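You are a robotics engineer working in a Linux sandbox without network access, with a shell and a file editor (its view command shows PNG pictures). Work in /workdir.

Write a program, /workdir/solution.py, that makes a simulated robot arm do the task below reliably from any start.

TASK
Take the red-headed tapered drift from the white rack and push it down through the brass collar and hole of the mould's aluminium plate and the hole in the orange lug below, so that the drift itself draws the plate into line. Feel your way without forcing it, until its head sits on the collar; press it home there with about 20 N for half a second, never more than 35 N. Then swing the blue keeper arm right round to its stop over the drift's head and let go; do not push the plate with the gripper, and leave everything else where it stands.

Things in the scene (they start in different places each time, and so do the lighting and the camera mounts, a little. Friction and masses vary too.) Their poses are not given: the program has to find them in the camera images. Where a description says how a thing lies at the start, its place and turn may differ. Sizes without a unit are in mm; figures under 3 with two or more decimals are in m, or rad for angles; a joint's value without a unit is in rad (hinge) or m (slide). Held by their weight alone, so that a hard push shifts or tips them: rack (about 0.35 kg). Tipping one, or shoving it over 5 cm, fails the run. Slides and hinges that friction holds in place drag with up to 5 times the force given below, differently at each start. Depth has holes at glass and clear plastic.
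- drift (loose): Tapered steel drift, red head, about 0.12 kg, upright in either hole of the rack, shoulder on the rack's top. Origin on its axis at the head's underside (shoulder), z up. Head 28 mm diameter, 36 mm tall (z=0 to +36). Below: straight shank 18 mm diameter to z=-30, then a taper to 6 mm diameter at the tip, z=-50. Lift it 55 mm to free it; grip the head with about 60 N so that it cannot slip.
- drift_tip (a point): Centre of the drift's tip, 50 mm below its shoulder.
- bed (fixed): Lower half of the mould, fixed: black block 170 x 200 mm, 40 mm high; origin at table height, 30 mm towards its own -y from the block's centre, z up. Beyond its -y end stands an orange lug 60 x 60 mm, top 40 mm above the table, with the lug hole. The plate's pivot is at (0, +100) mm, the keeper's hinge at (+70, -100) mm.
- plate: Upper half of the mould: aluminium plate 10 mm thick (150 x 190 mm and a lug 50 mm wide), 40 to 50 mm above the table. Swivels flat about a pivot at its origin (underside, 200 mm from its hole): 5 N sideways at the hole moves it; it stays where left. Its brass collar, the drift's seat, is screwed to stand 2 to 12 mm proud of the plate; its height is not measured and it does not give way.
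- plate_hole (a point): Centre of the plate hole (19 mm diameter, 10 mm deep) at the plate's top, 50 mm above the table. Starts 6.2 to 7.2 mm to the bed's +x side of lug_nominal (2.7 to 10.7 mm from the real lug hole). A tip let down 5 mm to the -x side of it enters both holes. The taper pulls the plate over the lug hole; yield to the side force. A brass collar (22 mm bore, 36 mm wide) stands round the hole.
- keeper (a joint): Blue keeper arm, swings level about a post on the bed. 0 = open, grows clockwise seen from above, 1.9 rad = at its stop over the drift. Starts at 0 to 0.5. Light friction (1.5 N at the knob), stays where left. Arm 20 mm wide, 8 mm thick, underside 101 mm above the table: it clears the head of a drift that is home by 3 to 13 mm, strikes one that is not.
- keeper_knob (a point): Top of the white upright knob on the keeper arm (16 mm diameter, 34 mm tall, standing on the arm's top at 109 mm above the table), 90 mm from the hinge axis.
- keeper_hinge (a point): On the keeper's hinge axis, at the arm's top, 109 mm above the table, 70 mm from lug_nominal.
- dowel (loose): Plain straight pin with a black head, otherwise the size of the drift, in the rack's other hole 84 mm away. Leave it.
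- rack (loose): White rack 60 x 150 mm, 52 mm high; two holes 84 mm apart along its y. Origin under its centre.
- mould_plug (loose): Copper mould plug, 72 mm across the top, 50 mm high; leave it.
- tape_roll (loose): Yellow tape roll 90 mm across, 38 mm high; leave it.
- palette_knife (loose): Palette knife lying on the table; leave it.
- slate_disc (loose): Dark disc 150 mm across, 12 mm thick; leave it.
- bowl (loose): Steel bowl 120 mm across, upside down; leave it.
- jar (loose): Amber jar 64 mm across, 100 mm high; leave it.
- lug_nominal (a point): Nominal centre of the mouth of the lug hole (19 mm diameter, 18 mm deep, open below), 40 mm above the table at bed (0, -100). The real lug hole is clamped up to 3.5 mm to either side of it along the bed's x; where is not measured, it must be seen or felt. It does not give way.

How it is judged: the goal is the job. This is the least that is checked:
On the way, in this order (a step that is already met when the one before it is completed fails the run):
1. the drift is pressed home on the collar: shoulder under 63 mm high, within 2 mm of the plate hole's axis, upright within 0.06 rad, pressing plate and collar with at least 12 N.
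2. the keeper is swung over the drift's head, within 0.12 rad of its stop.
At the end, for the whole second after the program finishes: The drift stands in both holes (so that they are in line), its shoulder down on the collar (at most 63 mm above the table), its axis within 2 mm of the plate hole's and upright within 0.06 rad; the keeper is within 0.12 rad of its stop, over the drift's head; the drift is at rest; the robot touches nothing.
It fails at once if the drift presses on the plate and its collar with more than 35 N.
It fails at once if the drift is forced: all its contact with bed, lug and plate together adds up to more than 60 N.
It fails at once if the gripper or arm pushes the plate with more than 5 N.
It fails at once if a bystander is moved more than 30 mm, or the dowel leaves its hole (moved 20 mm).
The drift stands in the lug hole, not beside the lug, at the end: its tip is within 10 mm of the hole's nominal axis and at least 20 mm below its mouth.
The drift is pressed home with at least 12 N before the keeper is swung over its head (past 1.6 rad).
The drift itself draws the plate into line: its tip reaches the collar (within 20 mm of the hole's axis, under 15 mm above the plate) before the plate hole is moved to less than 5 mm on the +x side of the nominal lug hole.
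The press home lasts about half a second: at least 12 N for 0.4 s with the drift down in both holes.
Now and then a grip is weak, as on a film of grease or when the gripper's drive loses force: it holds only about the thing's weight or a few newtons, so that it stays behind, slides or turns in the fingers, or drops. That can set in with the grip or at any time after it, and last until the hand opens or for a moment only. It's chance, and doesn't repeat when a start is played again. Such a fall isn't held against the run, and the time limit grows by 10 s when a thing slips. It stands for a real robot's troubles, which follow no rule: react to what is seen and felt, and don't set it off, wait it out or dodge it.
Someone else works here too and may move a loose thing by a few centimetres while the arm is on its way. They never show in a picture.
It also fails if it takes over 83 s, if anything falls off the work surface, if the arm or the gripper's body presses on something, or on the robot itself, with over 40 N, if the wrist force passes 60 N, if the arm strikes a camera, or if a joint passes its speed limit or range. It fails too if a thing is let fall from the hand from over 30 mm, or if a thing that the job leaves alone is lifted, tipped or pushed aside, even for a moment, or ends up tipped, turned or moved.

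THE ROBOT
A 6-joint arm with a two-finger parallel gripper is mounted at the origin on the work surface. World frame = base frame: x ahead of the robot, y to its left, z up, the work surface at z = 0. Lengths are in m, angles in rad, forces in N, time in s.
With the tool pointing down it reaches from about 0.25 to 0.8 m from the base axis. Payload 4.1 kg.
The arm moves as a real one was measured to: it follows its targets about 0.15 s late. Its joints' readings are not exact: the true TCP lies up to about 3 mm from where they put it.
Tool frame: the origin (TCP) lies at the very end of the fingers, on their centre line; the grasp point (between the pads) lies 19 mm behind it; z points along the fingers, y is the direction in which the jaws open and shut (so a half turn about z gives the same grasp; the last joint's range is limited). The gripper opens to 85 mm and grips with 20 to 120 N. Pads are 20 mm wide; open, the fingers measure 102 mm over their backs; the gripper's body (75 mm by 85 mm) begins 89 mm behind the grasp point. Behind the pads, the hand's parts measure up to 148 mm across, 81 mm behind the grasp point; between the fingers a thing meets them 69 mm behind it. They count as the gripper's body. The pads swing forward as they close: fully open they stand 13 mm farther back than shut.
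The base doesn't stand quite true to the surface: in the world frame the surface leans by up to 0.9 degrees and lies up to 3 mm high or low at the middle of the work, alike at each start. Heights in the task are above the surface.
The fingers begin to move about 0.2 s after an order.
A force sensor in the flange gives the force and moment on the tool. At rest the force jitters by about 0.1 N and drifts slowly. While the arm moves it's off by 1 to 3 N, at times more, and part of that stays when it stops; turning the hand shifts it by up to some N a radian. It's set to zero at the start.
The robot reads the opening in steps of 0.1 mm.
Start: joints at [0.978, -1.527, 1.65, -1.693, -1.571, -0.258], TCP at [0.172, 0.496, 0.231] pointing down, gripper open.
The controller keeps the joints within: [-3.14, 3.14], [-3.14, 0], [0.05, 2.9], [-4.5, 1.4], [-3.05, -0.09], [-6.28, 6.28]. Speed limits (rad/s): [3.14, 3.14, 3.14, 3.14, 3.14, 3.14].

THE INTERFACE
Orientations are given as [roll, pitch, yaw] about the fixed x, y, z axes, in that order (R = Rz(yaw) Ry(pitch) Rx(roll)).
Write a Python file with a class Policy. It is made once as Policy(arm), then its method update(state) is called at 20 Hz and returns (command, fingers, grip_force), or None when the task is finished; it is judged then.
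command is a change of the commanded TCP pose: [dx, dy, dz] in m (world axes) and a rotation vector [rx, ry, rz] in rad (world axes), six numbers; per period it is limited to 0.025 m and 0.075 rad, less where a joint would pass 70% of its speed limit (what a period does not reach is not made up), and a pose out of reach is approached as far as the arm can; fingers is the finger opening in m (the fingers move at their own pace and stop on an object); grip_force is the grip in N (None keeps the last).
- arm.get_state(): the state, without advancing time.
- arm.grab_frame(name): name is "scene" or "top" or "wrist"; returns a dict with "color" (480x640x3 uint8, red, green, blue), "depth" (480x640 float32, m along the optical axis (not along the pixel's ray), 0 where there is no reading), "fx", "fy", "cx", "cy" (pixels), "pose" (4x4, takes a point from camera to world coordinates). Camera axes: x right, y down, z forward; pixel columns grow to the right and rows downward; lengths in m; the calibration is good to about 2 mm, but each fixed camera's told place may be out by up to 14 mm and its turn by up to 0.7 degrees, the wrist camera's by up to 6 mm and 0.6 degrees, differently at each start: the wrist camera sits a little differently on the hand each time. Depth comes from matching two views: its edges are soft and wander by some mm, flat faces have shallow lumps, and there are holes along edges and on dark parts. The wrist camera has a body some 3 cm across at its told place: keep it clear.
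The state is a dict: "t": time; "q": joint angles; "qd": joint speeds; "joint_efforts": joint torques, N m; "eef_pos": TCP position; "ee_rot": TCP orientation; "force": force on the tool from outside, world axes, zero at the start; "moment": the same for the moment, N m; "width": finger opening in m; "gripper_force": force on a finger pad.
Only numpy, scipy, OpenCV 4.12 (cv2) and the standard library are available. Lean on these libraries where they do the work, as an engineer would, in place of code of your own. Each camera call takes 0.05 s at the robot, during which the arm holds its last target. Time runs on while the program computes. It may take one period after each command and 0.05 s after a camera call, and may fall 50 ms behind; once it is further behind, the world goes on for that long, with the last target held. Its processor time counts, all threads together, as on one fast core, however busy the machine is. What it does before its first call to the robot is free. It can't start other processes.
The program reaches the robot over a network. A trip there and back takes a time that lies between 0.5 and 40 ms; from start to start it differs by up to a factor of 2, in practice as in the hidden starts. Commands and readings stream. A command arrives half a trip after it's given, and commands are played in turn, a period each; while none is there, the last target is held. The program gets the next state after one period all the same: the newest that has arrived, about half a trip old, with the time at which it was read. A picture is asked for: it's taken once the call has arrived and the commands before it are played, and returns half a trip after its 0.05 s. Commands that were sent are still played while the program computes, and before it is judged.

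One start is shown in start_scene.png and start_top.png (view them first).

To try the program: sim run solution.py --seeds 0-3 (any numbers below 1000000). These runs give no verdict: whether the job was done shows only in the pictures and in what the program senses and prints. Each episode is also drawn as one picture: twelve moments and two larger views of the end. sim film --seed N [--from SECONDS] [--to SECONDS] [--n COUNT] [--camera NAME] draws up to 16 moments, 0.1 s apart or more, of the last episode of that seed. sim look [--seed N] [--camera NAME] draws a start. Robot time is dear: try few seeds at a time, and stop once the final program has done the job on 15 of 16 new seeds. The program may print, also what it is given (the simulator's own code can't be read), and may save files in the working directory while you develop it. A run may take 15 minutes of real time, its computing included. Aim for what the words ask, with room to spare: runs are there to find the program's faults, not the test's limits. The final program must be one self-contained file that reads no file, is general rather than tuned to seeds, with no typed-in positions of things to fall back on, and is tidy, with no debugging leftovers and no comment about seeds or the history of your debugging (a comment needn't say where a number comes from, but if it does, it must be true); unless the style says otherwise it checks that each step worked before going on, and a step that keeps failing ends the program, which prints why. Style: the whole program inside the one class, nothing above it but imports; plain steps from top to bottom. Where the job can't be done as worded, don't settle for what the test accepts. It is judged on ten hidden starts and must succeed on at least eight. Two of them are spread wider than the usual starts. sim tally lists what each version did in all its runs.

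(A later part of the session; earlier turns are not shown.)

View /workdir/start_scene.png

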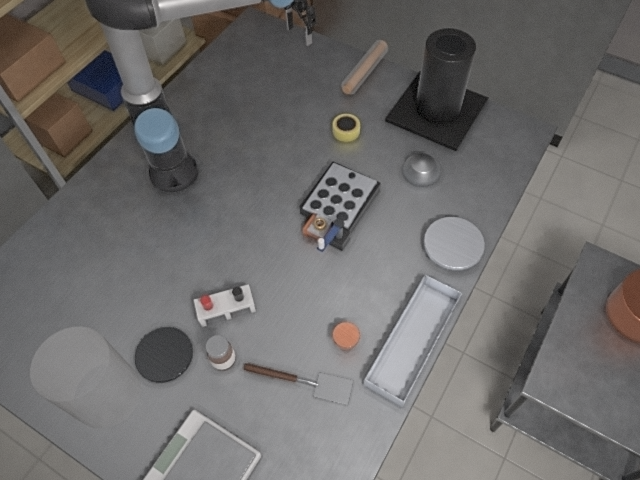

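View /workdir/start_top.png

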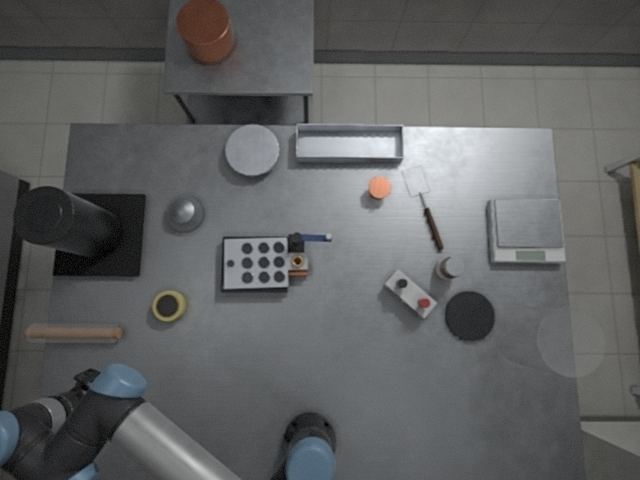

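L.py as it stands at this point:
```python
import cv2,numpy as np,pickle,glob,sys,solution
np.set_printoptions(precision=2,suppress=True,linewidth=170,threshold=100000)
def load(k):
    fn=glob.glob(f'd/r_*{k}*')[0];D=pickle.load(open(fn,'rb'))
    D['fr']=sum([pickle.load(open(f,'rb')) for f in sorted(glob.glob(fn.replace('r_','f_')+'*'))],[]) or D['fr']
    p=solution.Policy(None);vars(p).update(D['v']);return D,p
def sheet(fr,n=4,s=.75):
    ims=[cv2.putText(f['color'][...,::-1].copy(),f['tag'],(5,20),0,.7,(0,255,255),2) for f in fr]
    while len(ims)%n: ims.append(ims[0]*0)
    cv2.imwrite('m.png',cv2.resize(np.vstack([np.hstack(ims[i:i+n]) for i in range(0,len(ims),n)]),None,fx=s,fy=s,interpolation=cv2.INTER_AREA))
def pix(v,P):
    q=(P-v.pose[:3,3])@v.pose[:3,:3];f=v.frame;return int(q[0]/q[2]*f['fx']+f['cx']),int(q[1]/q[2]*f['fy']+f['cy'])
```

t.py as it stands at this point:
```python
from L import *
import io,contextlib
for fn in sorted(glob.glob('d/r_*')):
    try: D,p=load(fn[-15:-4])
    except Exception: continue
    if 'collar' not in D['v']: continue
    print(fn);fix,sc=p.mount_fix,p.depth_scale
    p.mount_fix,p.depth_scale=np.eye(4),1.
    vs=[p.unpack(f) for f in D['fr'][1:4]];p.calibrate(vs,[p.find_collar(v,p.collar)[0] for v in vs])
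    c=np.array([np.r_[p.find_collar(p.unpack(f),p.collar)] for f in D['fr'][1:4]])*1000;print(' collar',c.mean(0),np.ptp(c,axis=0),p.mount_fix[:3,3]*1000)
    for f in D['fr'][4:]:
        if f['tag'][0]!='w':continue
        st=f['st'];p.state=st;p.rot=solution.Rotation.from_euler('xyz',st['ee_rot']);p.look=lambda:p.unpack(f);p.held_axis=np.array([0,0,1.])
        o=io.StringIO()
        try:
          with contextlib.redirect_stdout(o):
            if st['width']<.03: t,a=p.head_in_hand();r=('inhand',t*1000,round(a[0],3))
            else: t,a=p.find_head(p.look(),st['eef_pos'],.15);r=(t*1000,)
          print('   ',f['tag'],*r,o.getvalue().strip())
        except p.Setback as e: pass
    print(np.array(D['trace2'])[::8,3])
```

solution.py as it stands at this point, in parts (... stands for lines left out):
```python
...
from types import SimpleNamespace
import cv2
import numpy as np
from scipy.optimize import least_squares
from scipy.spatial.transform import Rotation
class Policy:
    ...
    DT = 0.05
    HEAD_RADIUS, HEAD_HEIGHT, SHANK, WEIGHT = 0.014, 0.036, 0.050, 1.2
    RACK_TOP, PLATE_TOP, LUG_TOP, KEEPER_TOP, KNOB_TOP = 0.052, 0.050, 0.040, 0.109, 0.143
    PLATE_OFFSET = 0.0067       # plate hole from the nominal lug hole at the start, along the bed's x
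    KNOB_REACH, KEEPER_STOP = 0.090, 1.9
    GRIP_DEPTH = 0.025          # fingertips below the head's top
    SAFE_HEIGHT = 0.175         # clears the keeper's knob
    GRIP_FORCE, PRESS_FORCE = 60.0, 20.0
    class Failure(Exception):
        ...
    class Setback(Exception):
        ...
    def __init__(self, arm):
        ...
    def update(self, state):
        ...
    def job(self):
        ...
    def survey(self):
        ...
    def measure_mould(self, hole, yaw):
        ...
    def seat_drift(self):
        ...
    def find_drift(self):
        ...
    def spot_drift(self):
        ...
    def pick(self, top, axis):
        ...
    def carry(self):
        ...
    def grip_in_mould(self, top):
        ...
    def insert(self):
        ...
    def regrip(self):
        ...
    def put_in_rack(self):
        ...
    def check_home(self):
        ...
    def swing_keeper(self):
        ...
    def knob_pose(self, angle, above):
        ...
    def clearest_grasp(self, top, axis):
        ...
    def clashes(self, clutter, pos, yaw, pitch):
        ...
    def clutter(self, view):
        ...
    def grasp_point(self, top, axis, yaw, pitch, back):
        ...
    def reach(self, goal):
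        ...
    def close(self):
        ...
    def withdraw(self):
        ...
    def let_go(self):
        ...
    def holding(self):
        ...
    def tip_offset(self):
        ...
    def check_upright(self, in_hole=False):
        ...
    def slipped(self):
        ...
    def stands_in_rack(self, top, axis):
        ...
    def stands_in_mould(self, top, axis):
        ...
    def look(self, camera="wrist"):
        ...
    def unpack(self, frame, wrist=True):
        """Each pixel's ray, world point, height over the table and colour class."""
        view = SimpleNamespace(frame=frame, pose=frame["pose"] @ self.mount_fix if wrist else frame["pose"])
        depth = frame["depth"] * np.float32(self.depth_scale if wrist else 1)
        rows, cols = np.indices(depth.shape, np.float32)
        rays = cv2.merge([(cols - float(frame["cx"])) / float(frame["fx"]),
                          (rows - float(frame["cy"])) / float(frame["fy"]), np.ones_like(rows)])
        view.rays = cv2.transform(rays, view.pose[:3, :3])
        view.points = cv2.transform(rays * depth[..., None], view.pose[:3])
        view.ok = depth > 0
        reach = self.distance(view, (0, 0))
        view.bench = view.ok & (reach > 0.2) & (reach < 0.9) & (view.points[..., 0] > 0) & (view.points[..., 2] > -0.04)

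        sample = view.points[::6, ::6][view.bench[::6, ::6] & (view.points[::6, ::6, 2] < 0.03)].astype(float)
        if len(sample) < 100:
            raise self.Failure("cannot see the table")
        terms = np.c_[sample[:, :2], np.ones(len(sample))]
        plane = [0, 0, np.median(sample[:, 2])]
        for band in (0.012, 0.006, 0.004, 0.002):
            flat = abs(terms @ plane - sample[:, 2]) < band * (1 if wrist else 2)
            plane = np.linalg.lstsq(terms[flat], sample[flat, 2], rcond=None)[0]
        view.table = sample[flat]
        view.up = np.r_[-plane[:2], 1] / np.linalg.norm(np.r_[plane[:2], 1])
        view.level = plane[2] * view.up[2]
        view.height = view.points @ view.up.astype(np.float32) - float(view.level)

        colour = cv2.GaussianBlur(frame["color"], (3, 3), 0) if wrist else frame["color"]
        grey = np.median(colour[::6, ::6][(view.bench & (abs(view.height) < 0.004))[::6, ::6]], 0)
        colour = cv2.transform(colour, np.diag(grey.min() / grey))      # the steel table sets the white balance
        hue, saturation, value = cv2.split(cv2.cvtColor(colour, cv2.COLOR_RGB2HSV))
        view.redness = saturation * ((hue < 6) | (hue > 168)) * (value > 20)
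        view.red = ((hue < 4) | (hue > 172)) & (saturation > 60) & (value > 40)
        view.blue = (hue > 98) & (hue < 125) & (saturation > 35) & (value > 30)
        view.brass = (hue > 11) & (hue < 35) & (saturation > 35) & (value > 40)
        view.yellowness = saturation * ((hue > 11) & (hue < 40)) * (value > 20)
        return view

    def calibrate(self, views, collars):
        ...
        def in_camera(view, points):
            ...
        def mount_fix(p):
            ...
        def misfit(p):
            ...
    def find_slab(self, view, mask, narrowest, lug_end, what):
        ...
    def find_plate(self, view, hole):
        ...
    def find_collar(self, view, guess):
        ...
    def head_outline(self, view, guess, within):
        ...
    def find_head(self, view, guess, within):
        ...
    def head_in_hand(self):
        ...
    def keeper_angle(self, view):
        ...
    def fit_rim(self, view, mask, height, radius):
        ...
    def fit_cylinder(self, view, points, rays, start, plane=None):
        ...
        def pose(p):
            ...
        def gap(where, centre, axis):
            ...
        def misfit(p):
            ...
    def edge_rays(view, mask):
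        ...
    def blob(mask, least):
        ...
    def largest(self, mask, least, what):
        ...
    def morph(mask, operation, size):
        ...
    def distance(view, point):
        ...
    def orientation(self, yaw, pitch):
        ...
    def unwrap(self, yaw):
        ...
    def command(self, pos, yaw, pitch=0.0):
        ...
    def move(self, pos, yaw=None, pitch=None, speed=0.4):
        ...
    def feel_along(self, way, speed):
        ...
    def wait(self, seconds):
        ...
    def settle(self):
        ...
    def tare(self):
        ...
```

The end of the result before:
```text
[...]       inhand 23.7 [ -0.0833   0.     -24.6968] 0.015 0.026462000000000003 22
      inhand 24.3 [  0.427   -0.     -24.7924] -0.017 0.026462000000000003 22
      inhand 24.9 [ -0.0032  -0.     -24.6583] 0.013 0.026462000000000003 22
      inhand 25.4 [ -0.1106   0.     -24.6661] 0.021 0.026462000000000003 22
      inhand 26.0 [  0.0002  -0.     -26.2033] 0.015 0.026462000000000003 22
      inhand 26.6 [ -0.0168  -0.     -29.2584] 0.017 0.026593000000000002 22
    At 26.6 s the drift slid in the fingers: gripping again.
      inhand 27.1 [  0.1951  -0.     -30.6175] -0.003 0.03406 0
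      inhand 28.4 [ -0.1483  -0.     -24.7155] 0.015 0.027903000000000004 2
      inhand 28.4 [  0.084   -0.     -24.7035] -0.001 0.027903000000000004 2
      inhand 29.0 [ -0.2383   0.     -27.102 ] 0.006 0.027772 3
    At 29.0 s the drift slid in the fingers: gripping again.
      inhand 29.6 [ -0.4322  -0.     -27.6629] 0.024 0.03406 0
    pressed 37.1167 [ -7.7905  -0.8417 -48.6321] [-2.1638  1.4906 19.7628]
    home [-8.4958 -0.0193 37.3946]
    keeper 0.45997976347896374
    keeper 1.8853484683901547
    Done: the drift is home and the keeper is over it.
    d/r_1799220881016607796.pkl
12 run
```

```bash
cd /workdir; cat > t.py <<'E'
from L import *
D,p=load('703215780611')
fr=D['fr'][4:12]
for f in fr:
    v=p.unpack(f,f['tag'][0]=='w');m=v.red&v.bench&(v.height<.14)
    n,l,st,_=cv2.connectedComponentsWithStats(m.astype(np.uint8))
    hsv=cv2.cvtColor(f['color'],cv2.COLOR_RGB2HSV)
    print(f['tag'],[(st[i,4],np.median(v.points[l==i],0),np.median(hsv[l==i],0)) for i in range(1,n) if st[i,4]>15])
    f['color']=f['color'].copy();f['color'][m]=(0,255,0)
sheet(fr)
E
python3 t.py; cat > t2.py <<'E'
from L import *
for fn in sorted(glob.glob('d/r_*')):
    try: D,p=load(fn[-15:-4])
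    except Exception: continue
    if 'collar' not in D['v']: continue
    out=[]
    for f in D['fr'][:7]:
        v=p.unpack(f,f['tag'][0]=='w');m=v.red&v.bench&(v.height<.14)
        n,l,st,_=cv2.connectedComponentsWithStats(m.astype(np.uint8))
        out.append([(int(st[i,4]),int(np.median(v.height[l==i])*1000)) for i in range(1,n) if st[i,4]>(40 if f['tag'][0]=='w' else 5)])
    T=np.array(D['trace']);print(fn[-10:],out,T[T[:,6]>-46,9].max().round(1),abs(T[:,7]).max().round(1),T[:,9].max().round(1))
E
python3 t2.py
```

View /workdir/m.png

```text
wrist 7.2 [(np.int32(20), array([ 0.55, -0.29,  0.06], dtype=float32), array([  0. , 108.5,  44.5]))]
top 7.2 [(np.int32(76), array([ 0.56, -0.29,  0.07], dtype=float32), array([ 89.,  94., 123.]))]
wrist 9.8 [(np.int32(41), array([ 0.54, -0.3 ,  0.09], dtype=float32), array([  0.,  60., 160.])), (np.int32(124), array([ 0.56, -0.31,  0.09], dtype=float32), array([  0.,  65., 164.]))]
wrist 10.4 [(np.int32(155), array([ 0.54, -0.3 ,  0.09], dtype=float32), array([  0.,  61., 163.])), (np.int32(146), array([ 0.56, -0.31,  0.09], dtype=float32), array([  0.,  67., 166.]))]
wrist 11.0 [(np.int32(779), array([ 0.55, -0.31,  0.09], dtype=float32), array([  0.,  81., 161.]))]
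wrist 12.0 [(np.int32(1319), array([ 0.55, -0.3 ,  0.09], dtype=float32), array([  0.,  69., 165.]))]
wrist 15.0 [(np.int32(2427), array([ 0.55, -0.3 ,  0.09], dtype=float32), array([  0.,  72., 154.]))]
wrist 17.1 [(np.int32(580), array([ 0.55, -0.3 ,  0.09], dtype=float32), array([  0.,  69., 162.]))]
852803.pkl [[(88, 75)], [(1134, 86)], [], [(1200, 80)], [(1143, 87)], [(2191, 87)], [(3371, 87)]] 9.4 5.8 18.2
299197.pkl [[(84, 84)], [(992, 82)], [(174, 58)], [(1246, 72)], [(1243, 72)], [(1276, 87)], [(2215, 87)]] 3.0 5.6 19.1
923888.pkl [[(77, 78)], [(1080, 87)], [(1235, 85)], [(600, 85)], [(557, 84)], [(1172, 87)], [(2104, 87)]] 7.4 6.1 19.4
740823.pkl [[(57, 81)], [(1061, 86)], [], [], [], [(56, 83)], [(1012, 87)]] 6.8 5.4 19.1
287981.pkl [[(89, 80)], [(1210, 82)], [], [], [], [(85, 80)], [(1198, 87)]] 7.0 5.1 19.4
776817.pkl [[(84, 77)], [(717, 71)], [], [], [], [(76, 80)], [(1263, 87)]] 7.2 6.3 19.2
019103.pkl [[(83, 83)], [], [], [], [], [(81, 82)], [(1203, 87)]] 7.4 5.3 19.4
593287.pkl [[(83, 81)], [(950, 83)], [], [], [], [(85, 82)], [(1064, 87)]] 7.0 5.7 19.3
094036.pkl [[(69, 79)], [(1259, 86)], [], [], [], [(72, 78)], [(1118, 87)]] 6.8 5.7 19.4
321306.pkl [[(87, 84)], [], [], [], [], [(94, 85)], [(1186, 87)]] 7.1 5.5 19.2
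743378.pkl [[(65, 82)], [(72, 55)], [], [], [], [(63, 84)], [(1077, 87)]] 4.4 5.5 19.0
511890.pkl [[(76, 81)], [(1608, 85)], [], [(763, 67)], [(766, 67)], [(1097, 87)], [(1966, 87)]] 5.4 6.0 19.4
291204.pkl [[(64, 84)], [(596, 76)], [], [], [], [(66, 82)], [(1068, 87)]] 6.9 5.6 19.3
745645.pkl [[(82, 80)], [], [], [], [], [(78, 82)], [(1277, 87)]] 6.7 5.4 19.1
780611.pkl [[(75, 81)], [(1393, 84)], [], [], [], [(76, 82)], [(41, 87), (124, 87)]] 3.1 5.5 19.5
180916.pkl [[(84, 81)], [(1092, 83)], [], [], [], [(81, 81)], [(1223, 87)]] 3.0 5.1 19.1
873099.pkl [[(56, 82)], [(460, 69)], [], [], [], [(61, 84)], [(991, 87)]] 7.6 5.5 19.4
494609.pkl [[(82, 82)], [], [], [], [], [(80, 82)], [(1219, 87)]] 7.8 5.3 19.4
607796.pkl [[(58, 82)], [(963, 83)], [], [], [], [(64, 81)], [(1008, 87)]] 7.2 5.6 19.8
```

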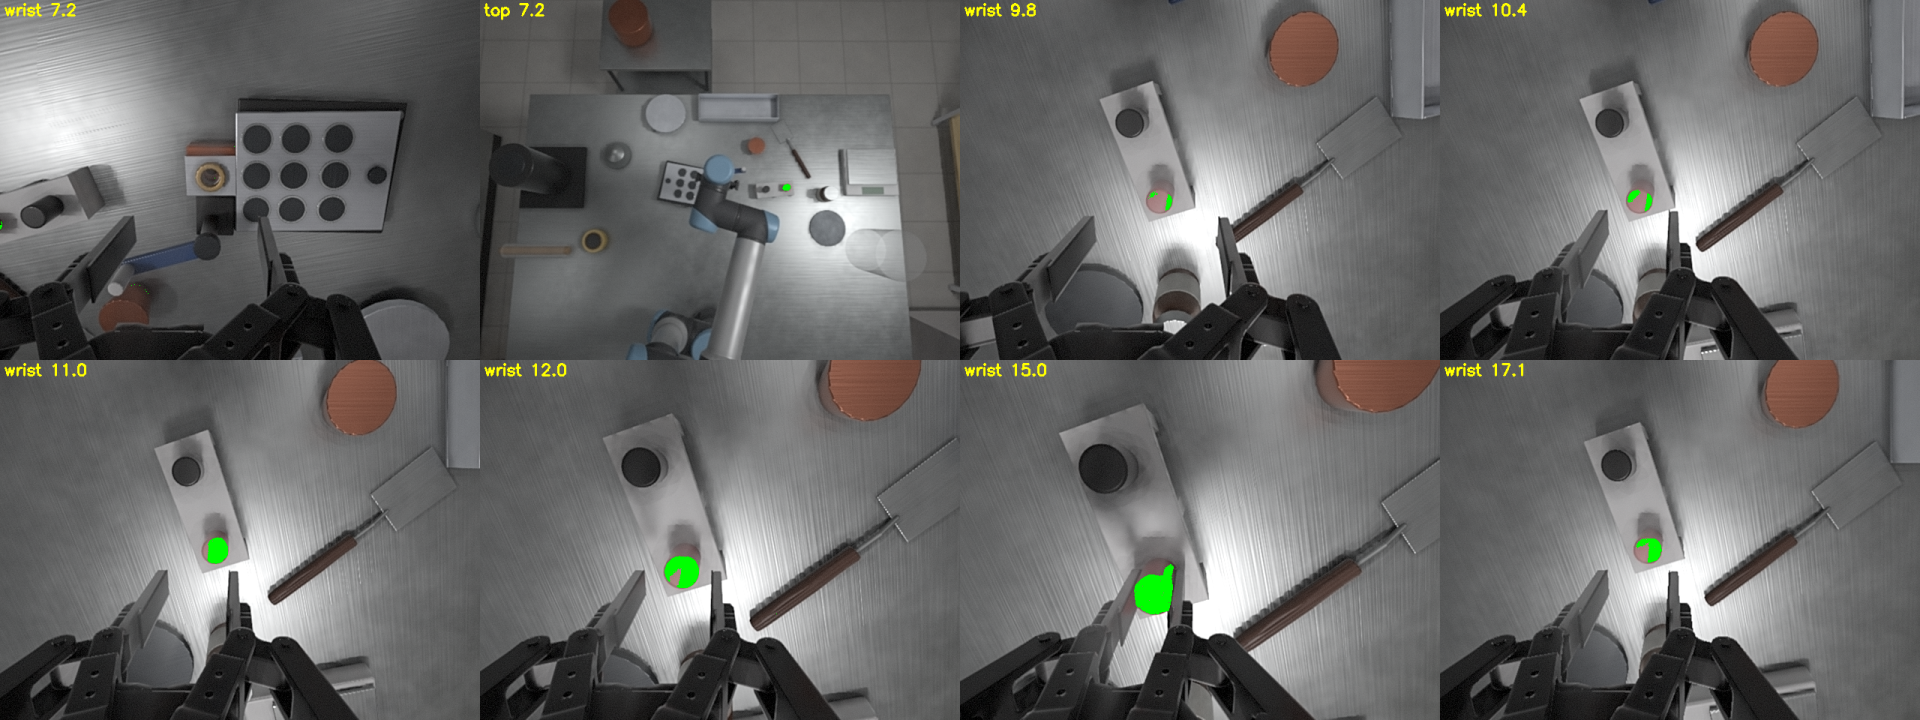

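```bash
cd /workdir; sed -i 's/(saturation > 60) & (value > 40)/(saturation > 28) \& (value > 40)/; s/(hue < 35) & (saturation > 35) & (value > 40)/(hue < 35) \& (saturation > 22) \& (value > 40)/' solution.py
cat > t2.py <<'E'
from L import *
import io,contextlib
for fn in sorted(glob.glob('d/r_*')):
    try: D,p=load(fn[-15:-4])
    except Exception: continue
    if 'collar' not in D['v']: continue
    out=[];br=[];cs=[]
    for i,f in enumerate(D['fr'][:9]):
        v=p.unpack(f,f['tag'][0]=='w');m=v.red&v.bench&(v.height<.14)
        n,l,st,_=cv2.connectedComponentsWithStats(m.astype(np.uint8))
        out.append([(int(st[i,4]),int(np.median(v.redness[l==i]))) for i in range(1,n) if st[i,4]>(70 if f['tag'][0]=='w' else 7)])
        if i in(1,2,3):
            d=p.distance(v,p.collar);br.append(int(np.percentile(v.yellowness[(d>.013)&(d<.016)&v.ok],25)));cs.append(p.find_collar(v,p.collar)[0])
        if i==0: k=v.blue&v.bench&(v.height>.08)&(v.height<.13);kb=sorted(cv2.connectedComponentsWithStats(k.astype(np.uint8))[2][1:,4].tolist())[::-1][:2]
    print(fn[-10:-4],br,np.ptp(cs,axis=0)[:2]*1000,kb,out)
E
python3 t2.py
```

```text
852803 [3, 0, 0] [0.82 0.88] [153] [[(120, 87)], [(1217, 134)], [], [(1310, 137)], [(1340, 123)], [(2469, 127)], [(3562, 131)], [(3943, 129)], [(543, 99)]]
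299197 [0, 0, 0] [0.87 0.15] [133] [[(132, 82)], [(1148, 131)], [(215, 118)], [(1412, 120)], [(1413, 121)], [(1502, 134)], [(2484, 140)], [(3819, 133)], [(755, 95)]]
923888 [0, 0, 0] [0.03 0.3 ] [136] [[(79, 98)], [(1080, 137)], [(1235, 132)], [(605, 128)], [(584, 127)], [(1174, 132)], [(2111, 131)], [(3391, 129)], [(713, 88)]]
740823 [0, 0, 0] [5.85 3.22] [121] [[(57, 136)], [(1061, 144)], [], [], [], [(56, 136)], [(1012, 145)], [(1717, 147)], [(2361, 148)]]
287981 [0, 0, 0] [0.71 0.43] [133] [[(117, 88)], [(1355, 125)], [], [], [], [(130, 81)], [(1411, 95)], [(2353, 101)], [(3710, 95)]]
776817 [81, 0, 0] [0.67 0.39] [109] [[(141, 71)], [(838, 135)], [], [], [], [(129, 71)], [(1521, 119)], [(2563, 125)], [(3909, 127)]]
019103 [0, 0, 0] [0.46 0.57] [120, 1] [[(134, 76)], [], [], [], [], [(140, 73)], [(1462, 125)], [(2459, 128)], [(3783, 125)]]
593287 [0, 0, 0] [0.34 0.37] [141, 1] [[(141, 78)], [(1155, 87)], [], [], [], [(145, 77)], [(1404, 90)], [(2384, 82)], [(3831, 81)]]
094036 [0, 0, 0] [0.49 0.44] [148] [[(69, 118)], [(1282, 140)], [], [], [], [(72, 114)], [(1118, 133)], [(2072, 128)], [(3526, 131)]]
321306 [0, 0, 0] [0.75 0.29] [123] [[(88, 118)], [], [], [], [], [(99, 111)], [(1203, 128)], [(2176, 113)], [(3566, 112)]]
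743378 [0, 0, 0] [0.29 0.22] [103] [[(113, 66)], [(104, 90)], [], [], [], [(107, 67)], [(1459, 112)], [(2425, 115)], [(3830, 104)]]
511890 [0, 0, 0] [0.32 0.2 ] [132] [[(76, 111)], [(1662, 120)], [], [(766, 119)], [(770, 119)], [(1101, 143)], [(1968, 144)], [(2263, 143)], [(580, 87)]]
291204 [0, 0, 0] [0.32 0.41] [135] [[(82, 84)], [(750, 93)], [], [], [], [(75, 92)], [(1110, 109)], [(1901, 105)], [(3412, 81)]]
745645 [0, 0, 0] [0.74 0.28] [85] [[(98, 93)], [], [], [], [], [(116, 80)], [(1438, 131)], [(2320, 133)], [(3635, 132)]]
780611 [0, 0, 0] [0.36 0.36] [138] [[(122, 78)], [(1552, 86)], [], [], [], [(127, 74)], [(1071, 55)], [(1091, 57)], [(1243, 70)]]
180916 [0, 0, 0] [0.33 0.2 ] [124] [[(110, 101)], [(1181, 132)], [], [], [], [(83, 114)], [(1278, 141)], [(2385, 141)], [(3480, 140)]]
873099 [4, 0, 0] [0.22 0.32] [132] [[(56, 127)], [(460, 115)], [], [], [], [(61, 126)], [(991, 137)], [(1583, 136)], [(2162, 139), (109, 152)]]
494609 [0, 4, 0] [0.16 0.16] [116] [[(110, 87)], [], [], [], [], [(98, 93)], [(1324, 135)], [(2428, 140)], [(3884, 130)]]
607796 [0, 0, 0] [0.81 0.49] [134] [[(58, 102)], [(963, 129)], [], [], [], [(65, 98)], [(1008, 141)], [(1689, 146)], [(2844, 146)]]
```

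```bash
cd /workdir; sed -i 's/(d<.016)&v.ok/(d<.016)\&v.ok\&(abs(v.height-.057)<.008)/; s/,kb,out)/)/' t2.py; python3 t2.py | awk '{printf "%s %s %s | ", $2,$3,$4}'; echo
mk(){ (cat solution.py wrap.txt; sed "s/COND/$2/" inj.txt) > $1; }
mk inj_a.py "frac<0.9"; sim run inj_a.py --seeds 11,26,27,28 > o2.txt; grep -vE "the mould|the plate|knob r|drawn" o2.txt; grep drawn o2.txt
```

```text
[98, 97, 107] | [86, 98, 90] | [94, 99, 98] | [44, 83, 99] | [85, 88, 96] | [89, 91, 98] | [100, 101, 102] | [95, 84, 95] | [90, 94, 102] | [89, 93, 88] | [89, 90, 88] | [98, 110, 104] | [92, 95, 96] | [88, 105, 94] | [90, 70, 82] | [93, 108, 99] | [91, 100, 92] | [92, 96, 101] | [92, 96, 92] | 
seed 11: ran (21.66 s, 0.29 s of it while the program computed)
  peaks (forces smoothed over 0.04 s; joint_speed as a share of its limit): {'wrist_N': 9.07, 'joint_speed': 0.4}
  printed:
    collar [0.5681 0.0189 0.0561] 0.008364723 [0.0002 0.0003 0.0005] [-0.0006 -0.0034 -0.001 ] 1.0003973121157774
      head 10.335284534665645 [ 0.4134 -0.3025  0.071 ] [-0.0008 -0.035  -0.9994]
      clashes [np.int64(0), np.int64(0), np.int64(0), np.int64(0), np.int64(0), np.int64(0)]
      head 9.599219230935745 [ 0.4136 -0.3016  0.071 ] [-0.0051  0.0086 -0.9999]
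    pick [ 0.4139 -0.3012  0.0889] [-0.0048 -0.0128 -0.9999] 1.3421209736701503 0.0
    INJECT 15.9417 [-0.0669 -0.3034  0.1032]
    At 17.8 s the drift left the fingers.
      head 47.962382284169344 [ 0.5539 -0.0441  0.0241] [ 0.1071  0.2628 -0.9589]
      head 77.91287330810788 [ 0.5537 -0.0439  0.0265] [ 0.1196  0.329  -0.9367]
      clashes [np.int64(53), np.int64(53), np.int64(83), np.int64(106)]
    Stopped: the drift is where the hand cannot get at it.
    d/r_1799221032131933937.pkl
seed 26: stopped at 83.00 s: out of time (83.0 s, 0.75 s of it while the program computed)
  peaks (forces smoothed over 0.04 s; joint_speed as a share of its limit): {'wrist_N': 18.2, 'joint_speed': 0.45}
  printed:
    collar [0.5506 0.011  0.0558] 0.004148539 [0.0003 0.0005 0.0002] [ 0.0008 -0.0023 -0.0007] 1.0006229481984412
      head 7.945166018445961 [ 0.555  -0.3309  0.075 ] [-0.0321 -0.018  -0.9993]
      clashes [np.int64(0), np.int64(0), np.int64(0), np.int64(0), np.int64(0), np.int64(0)]
      head 8.15308939004973 [ 0.5553 -0.3303  0.0749] [-0.0172 -0.0131 -0.9998]
    pick [ 0.5555 -0.3299  0.0928] [-0.0041 -0.0135 -0.9999] 1.713855451530689 0.0
    INJECT 15.9167 [-0.0379 -0.2925  0.1035]
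    At 17.7 s the drift left the fingers.
      head 40.55202620769814 [ 0.5606 -0.0953  0.0291] [-0.0276  0.2563 -0.9662]
      head 42.50887493839081 [ 0.56   -0.0957  0.029 ] [ 0.0123  0.2513 -0.9678]
      clashes [np.int64(0), np.int64(0), np.int64(0), np.int64(0)]
      head 40.25397129594349 [ 0.5575 -0.0969  0.0405] [ 0.2849  0.2662 -0.9208]
    pick [ 0.5524 -0.1017  0.0571] [ 0.2849  0.2662 -0.9208] 1.5219931038763654 0.26827178566473636
      head 35.31392315110431 [ 0.5578 -0.0969  0.039 ] [ 0.2457  0.284  -0.9268]
    pick [ 0.5534 -0.102   0.0557] [ 0.2457  0.284  -0.9268] 1.5219931038763654 0.26827178566473636
      inhand 25.6 [  0.444   -0.     -19.6919] -0.010 0.021222 59
      inhand 26.8 [ -0.0068   0.     -21.114 ] 0.002 0.021222 59
      inhand 28.9 [ -0.7138   0.     -22.8796] 0.031 0.021222 59
      head 9.743920480171893 [ 0.5516 -0.3035  0.0707] [-0.0987  0.995   0.0154]
      head 9.622065572059435 [ 0.5516 -0.304   0.0707] [-0.0851  0.9963 -0.0097]
      clashes [np.int64(0), np.int64(0), np.int64(133), np.int64(0), np.int64(0), np.int64(0)]
      head 6.929847451803546 [ 0.5512 -0.3012  0.0706] [ 0.1179 -0.9929  0.0165]
    pick [ 0.5533 -0.3191  0.0709] [-0.1179  0.9929 -0.0165] 1.656011437305442 0.8
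      inhand 41.5 [-12.3933  -0.     -14.7071] 0.700 0.023056000000000004 61
      inhand 42.7 [-12.4058  -0.     -14.7458] 0.698 0.023056000000000004 61
      inhand 45.7 [-12.629   -0.     -15.2235] 0.696 0.023056000000000004 61
      head 8.464501490624142 [ 0.554  -0.3297  0.0749] [-0.0083 -0.005  -1.    ]
      clashes [np.int64(0), np.int64(0), np.int64(0), np.int64(0), np.int64(0), np.int64(1)]
      head 7.122406551847015 [ 0.5544 -0.3291  0.0749] [ 0.0007  0.0023 -1.    ]
    pick [ 0.5544 -0.3287  0.0929] [-0.004  -0.0133 -0.9999] 1.713855451530689 0.0
    pressed 75.2 [ -3.1519  -0.0449 -49.3311] [-2.0084  1.2262 19.098 ]
      head 12.314982403489346 [0.5461 0.0103 0.0749] [-0.0311 -0.0311 -0.999 ]
    home [-3.6378 -0.1737 36.9965]
    keeper 0.1114824278483817
seed 27: stopped at 37.89 s: the arm or the gripper's body pressed on something with over 40 N (arm wrist2 on clear_tube_c0) (37.89 s, 0.36 s of it while the program computed)
  peaks (forces smoothed over 0.04 s; joint_speed as a share of its limit): {'wrist_N': 8.75, 'joint_speed': 0.44}
  printed:
    collar [ 0.6002 -0.0343  0.0564] 0.008073066 [0.0005 0.0007 0.0011] [-0.0027  0.0005  0.0001] 1.0011361115316193
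      head 12.096408287850394 [ 0.476  -0.2626  0.0709] [ 0.0024  0.0037 -1.    ]
      clashes [np.int64(0), np.int64(0), np.int64(0), np.int64(0), np.int64(0), np.int64(0)]
      head 7.49158357971197 [ 0.4761 -0.2627  0.0707] [-0.0059 -0.0045 -1.    ]
    pick [ 0.4765 -0.2619  0.0887] [-0.0041 -0.013  -0.9999] 1.5041398380653555 0.0
      inhand 13.9 [ -0.7513  -0.     -24.8282] 0.018 0.026986000000000003 15
      inhand 15.1 [ -0.5893  -0.     -24.8705] 0.006 0.027117000000000002 13
    INJECT 16.1833 [-0.0926 -0.2043  0.1044]
    At 17.8 s the drift left the fingers.
      head 12.67622695291708 [ 0.5195 -0.0761  0.0125] [0.5396 0.8419 0.0027]
      head 15.154752577453172 [ 0.5196 -0.0758  0.0126] [ 0.5363  0.844  -0.0105]
      clashes [np.int64(6), np.int64(0), np.int64(0), np.int64(75), np.int64(6), np.int64(940)]
      head 8.433898587354497 [ 0.5202 -0.0758  0.0132] [0.547  0.8371 0.0022]
    pick [ 0.53   -0.0608  0.0132] [-0.547  -0.8371 -0.0022] 1.0046988357408173 -0.35
      inhand 25.2 [17.1546 -0.     -7.2111] -0.941 0.027248 7
      head 16.296090219332086 [ 0.5202 -0.0757  0.0125] [ 0.5703  0.8215 -0.0005]
      head 15.05526901295787 [ 0.5202 -0.0753  0.0128] [0.5248 0.8512 0.0007]
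      clashes [np.int64(6), np.int64(0), np.int64(0), np.int64(76), np.int64(6), np.int64(939)]
      head 8.58597140688371 [ 0.5207 -0.0756  0.0131] [ 0.5405  0.8411 -0.0195]
    pick [ 0.5304 -0.0605  0.0127] [-0.5405 -0.8411  0.0195] 1.0183346525517436 -0.35
      inhand 33.0 [16.9693  0.     -6.7555] -0.941 0.022925 61
      inhand 34.1 [16.7917  0.     -6.8919] -0.937 0.022925 60
      inhand 37.2 [17.1278  0.     -6.6588] -0.942 0.022925 60
seed 28: stopped at 29.62 s: the arm or the gripper's body pressed on something with over 40 N (arm wrist2 on clear_tube_c0) (29.62 s, 0.39 s of it while the program computed)
  peaks (forces smoothed over 0.04 s; joint_speed as a share of its limit): {'wrist_N': 11.22, 'joint_speed': 0.41}
  printed:
    collar [ 0.6035 -0.0401  0.0503] 0.0015686316 [0.0005 0.0004 0.    ] [0.003  0.0035 0.001 ] 0.9981995623551435
      head 9.517302107753371 [ 0.3686 -0.2568  0.0711] [-0.0227 -0.0141 -0.9996]
      clashes [np.int64(0), np.int64(0), np.int64(0), np.int64(0), np.int64(0), np.int64(0)]
      head 10.788443780145185 [ 0.3688 -0.2563  0.071 ] [-0.022  -0.0018 -0.9998]
    pick [ 0.3693 -0.2562  0.0889] [-0.0053 -0.0125 -0.9999] 1.7675251715831608 0.0
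    INJECT 16.1 [-0.2399 -0.1487  0.1101]
    At 17.9 s the drift left the fingers.
      head 16.64747411709661 [ 0.4803 -0.0479  0.0129] [ 0.1993  0.9799 -0.0073]
      head 17.81796343465172 [ 0.4803 -0.0478  0.0126] [0.187  0.9816 0.0386]
      clashes [np.int64(33), np.int64(0), np.int64(0), np.int64(114), np.int64(33), np.int64(625)]
      head 14.89446554123379 [ 0.4809 -0.0473  0.0135] [ 0.1979  0.98   -0.0202]
    pick [ 0.4845 -0.0297  0.0131] [-0.1979 -0.98    0.0202] 1.3825509393648723 -0.35
      inhand 24.8 [16.9173 -0.     -7.0362] -0.938 0.022794000000000002 61
      inhand 26.0 [16.6017 -0.     -6.8418] -0.939 0.022794000000000002 60
      inhand 29.1 [16.7822  0.     -6.7624] -0.939 0.022794000000000002 60
4 run
seed 11 drawn, picture: /workdir/pics/film_35_11.png
seed 26 drawn, picture: /workdir/pics/film_35_26.png
seed 27 drawn, picture: /workdir/pics/film_35_27.png
seed 28 drawn, picture: /workdir/pics/film_35_28.png
```

View /workdir/pics/film_35_11.png

View /workdir/pics/film_35_26.png

View /workdir/pics/film_35_28.png

```bash
cd /workdir; sim film --seed 26 --from 15.8 --to 27 --n 12 --camera wrist
```

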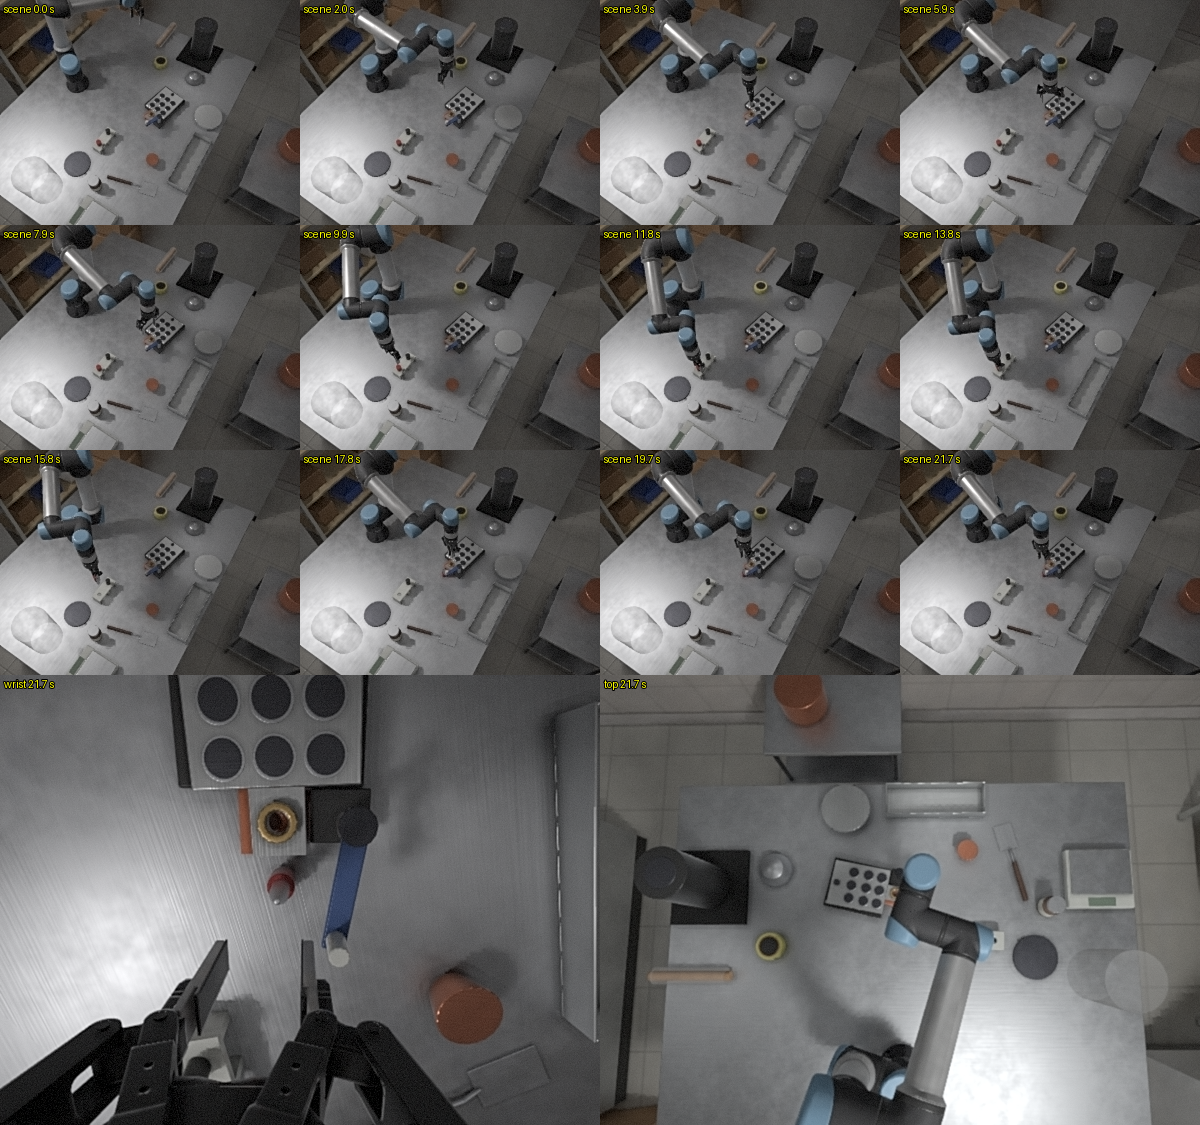

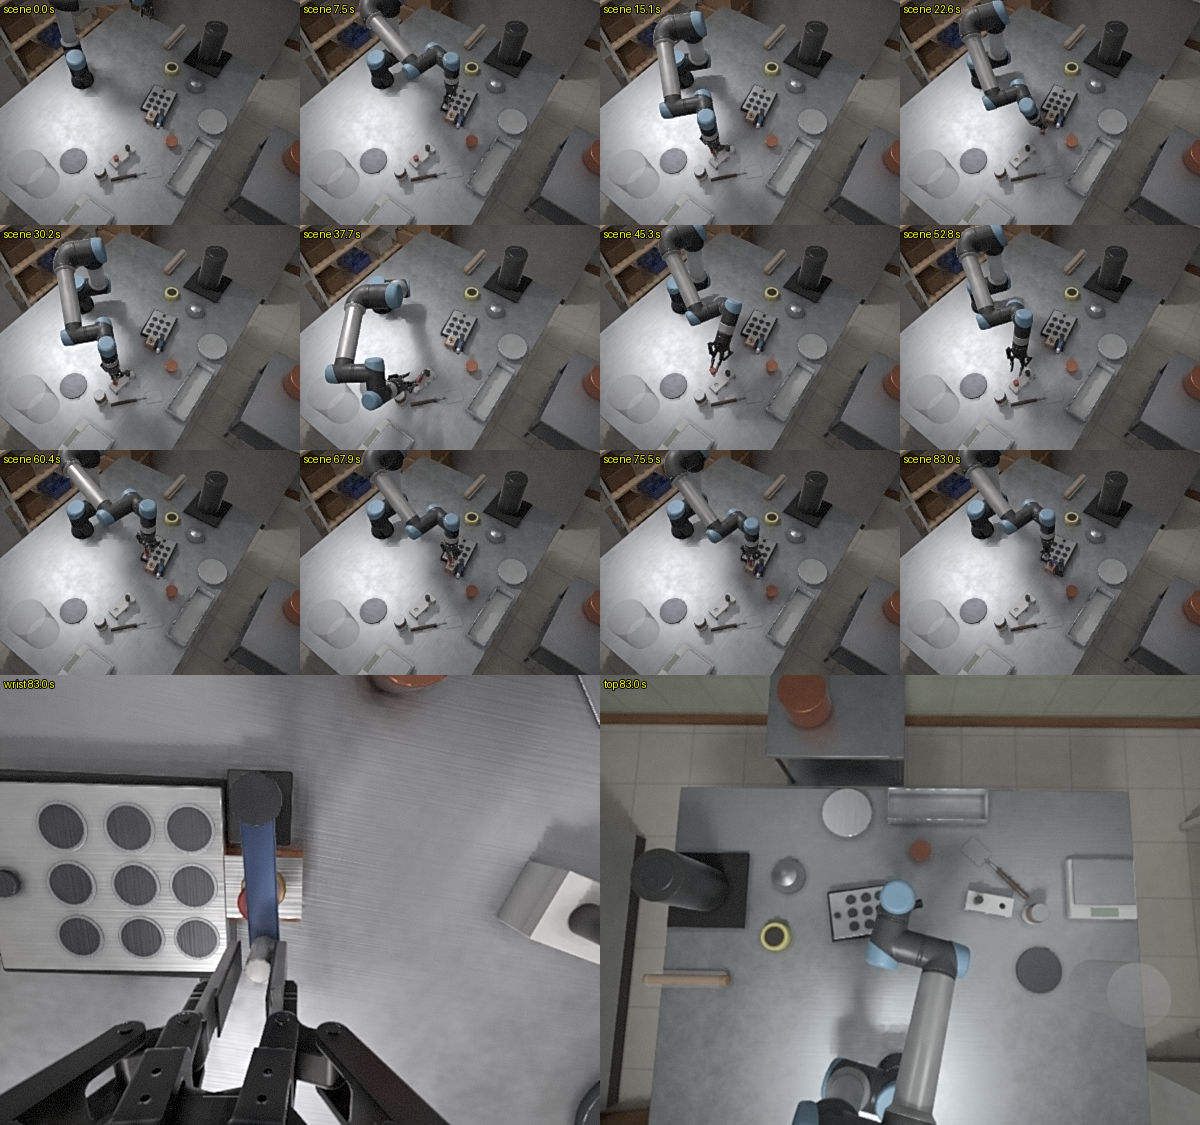

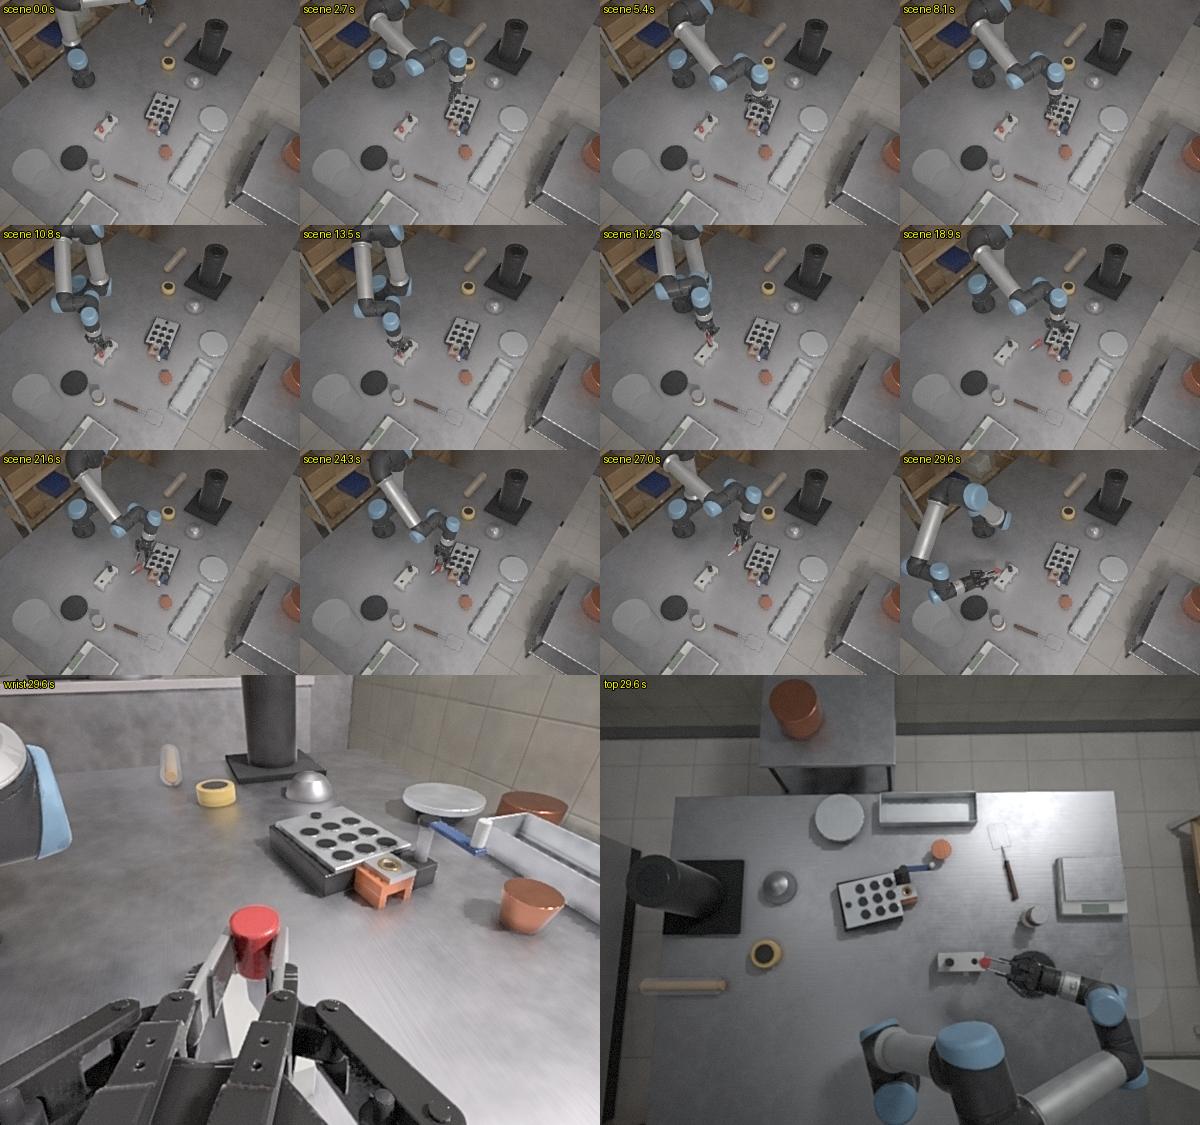

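```text
picture: /workdir/pics/part_2_26.png
```

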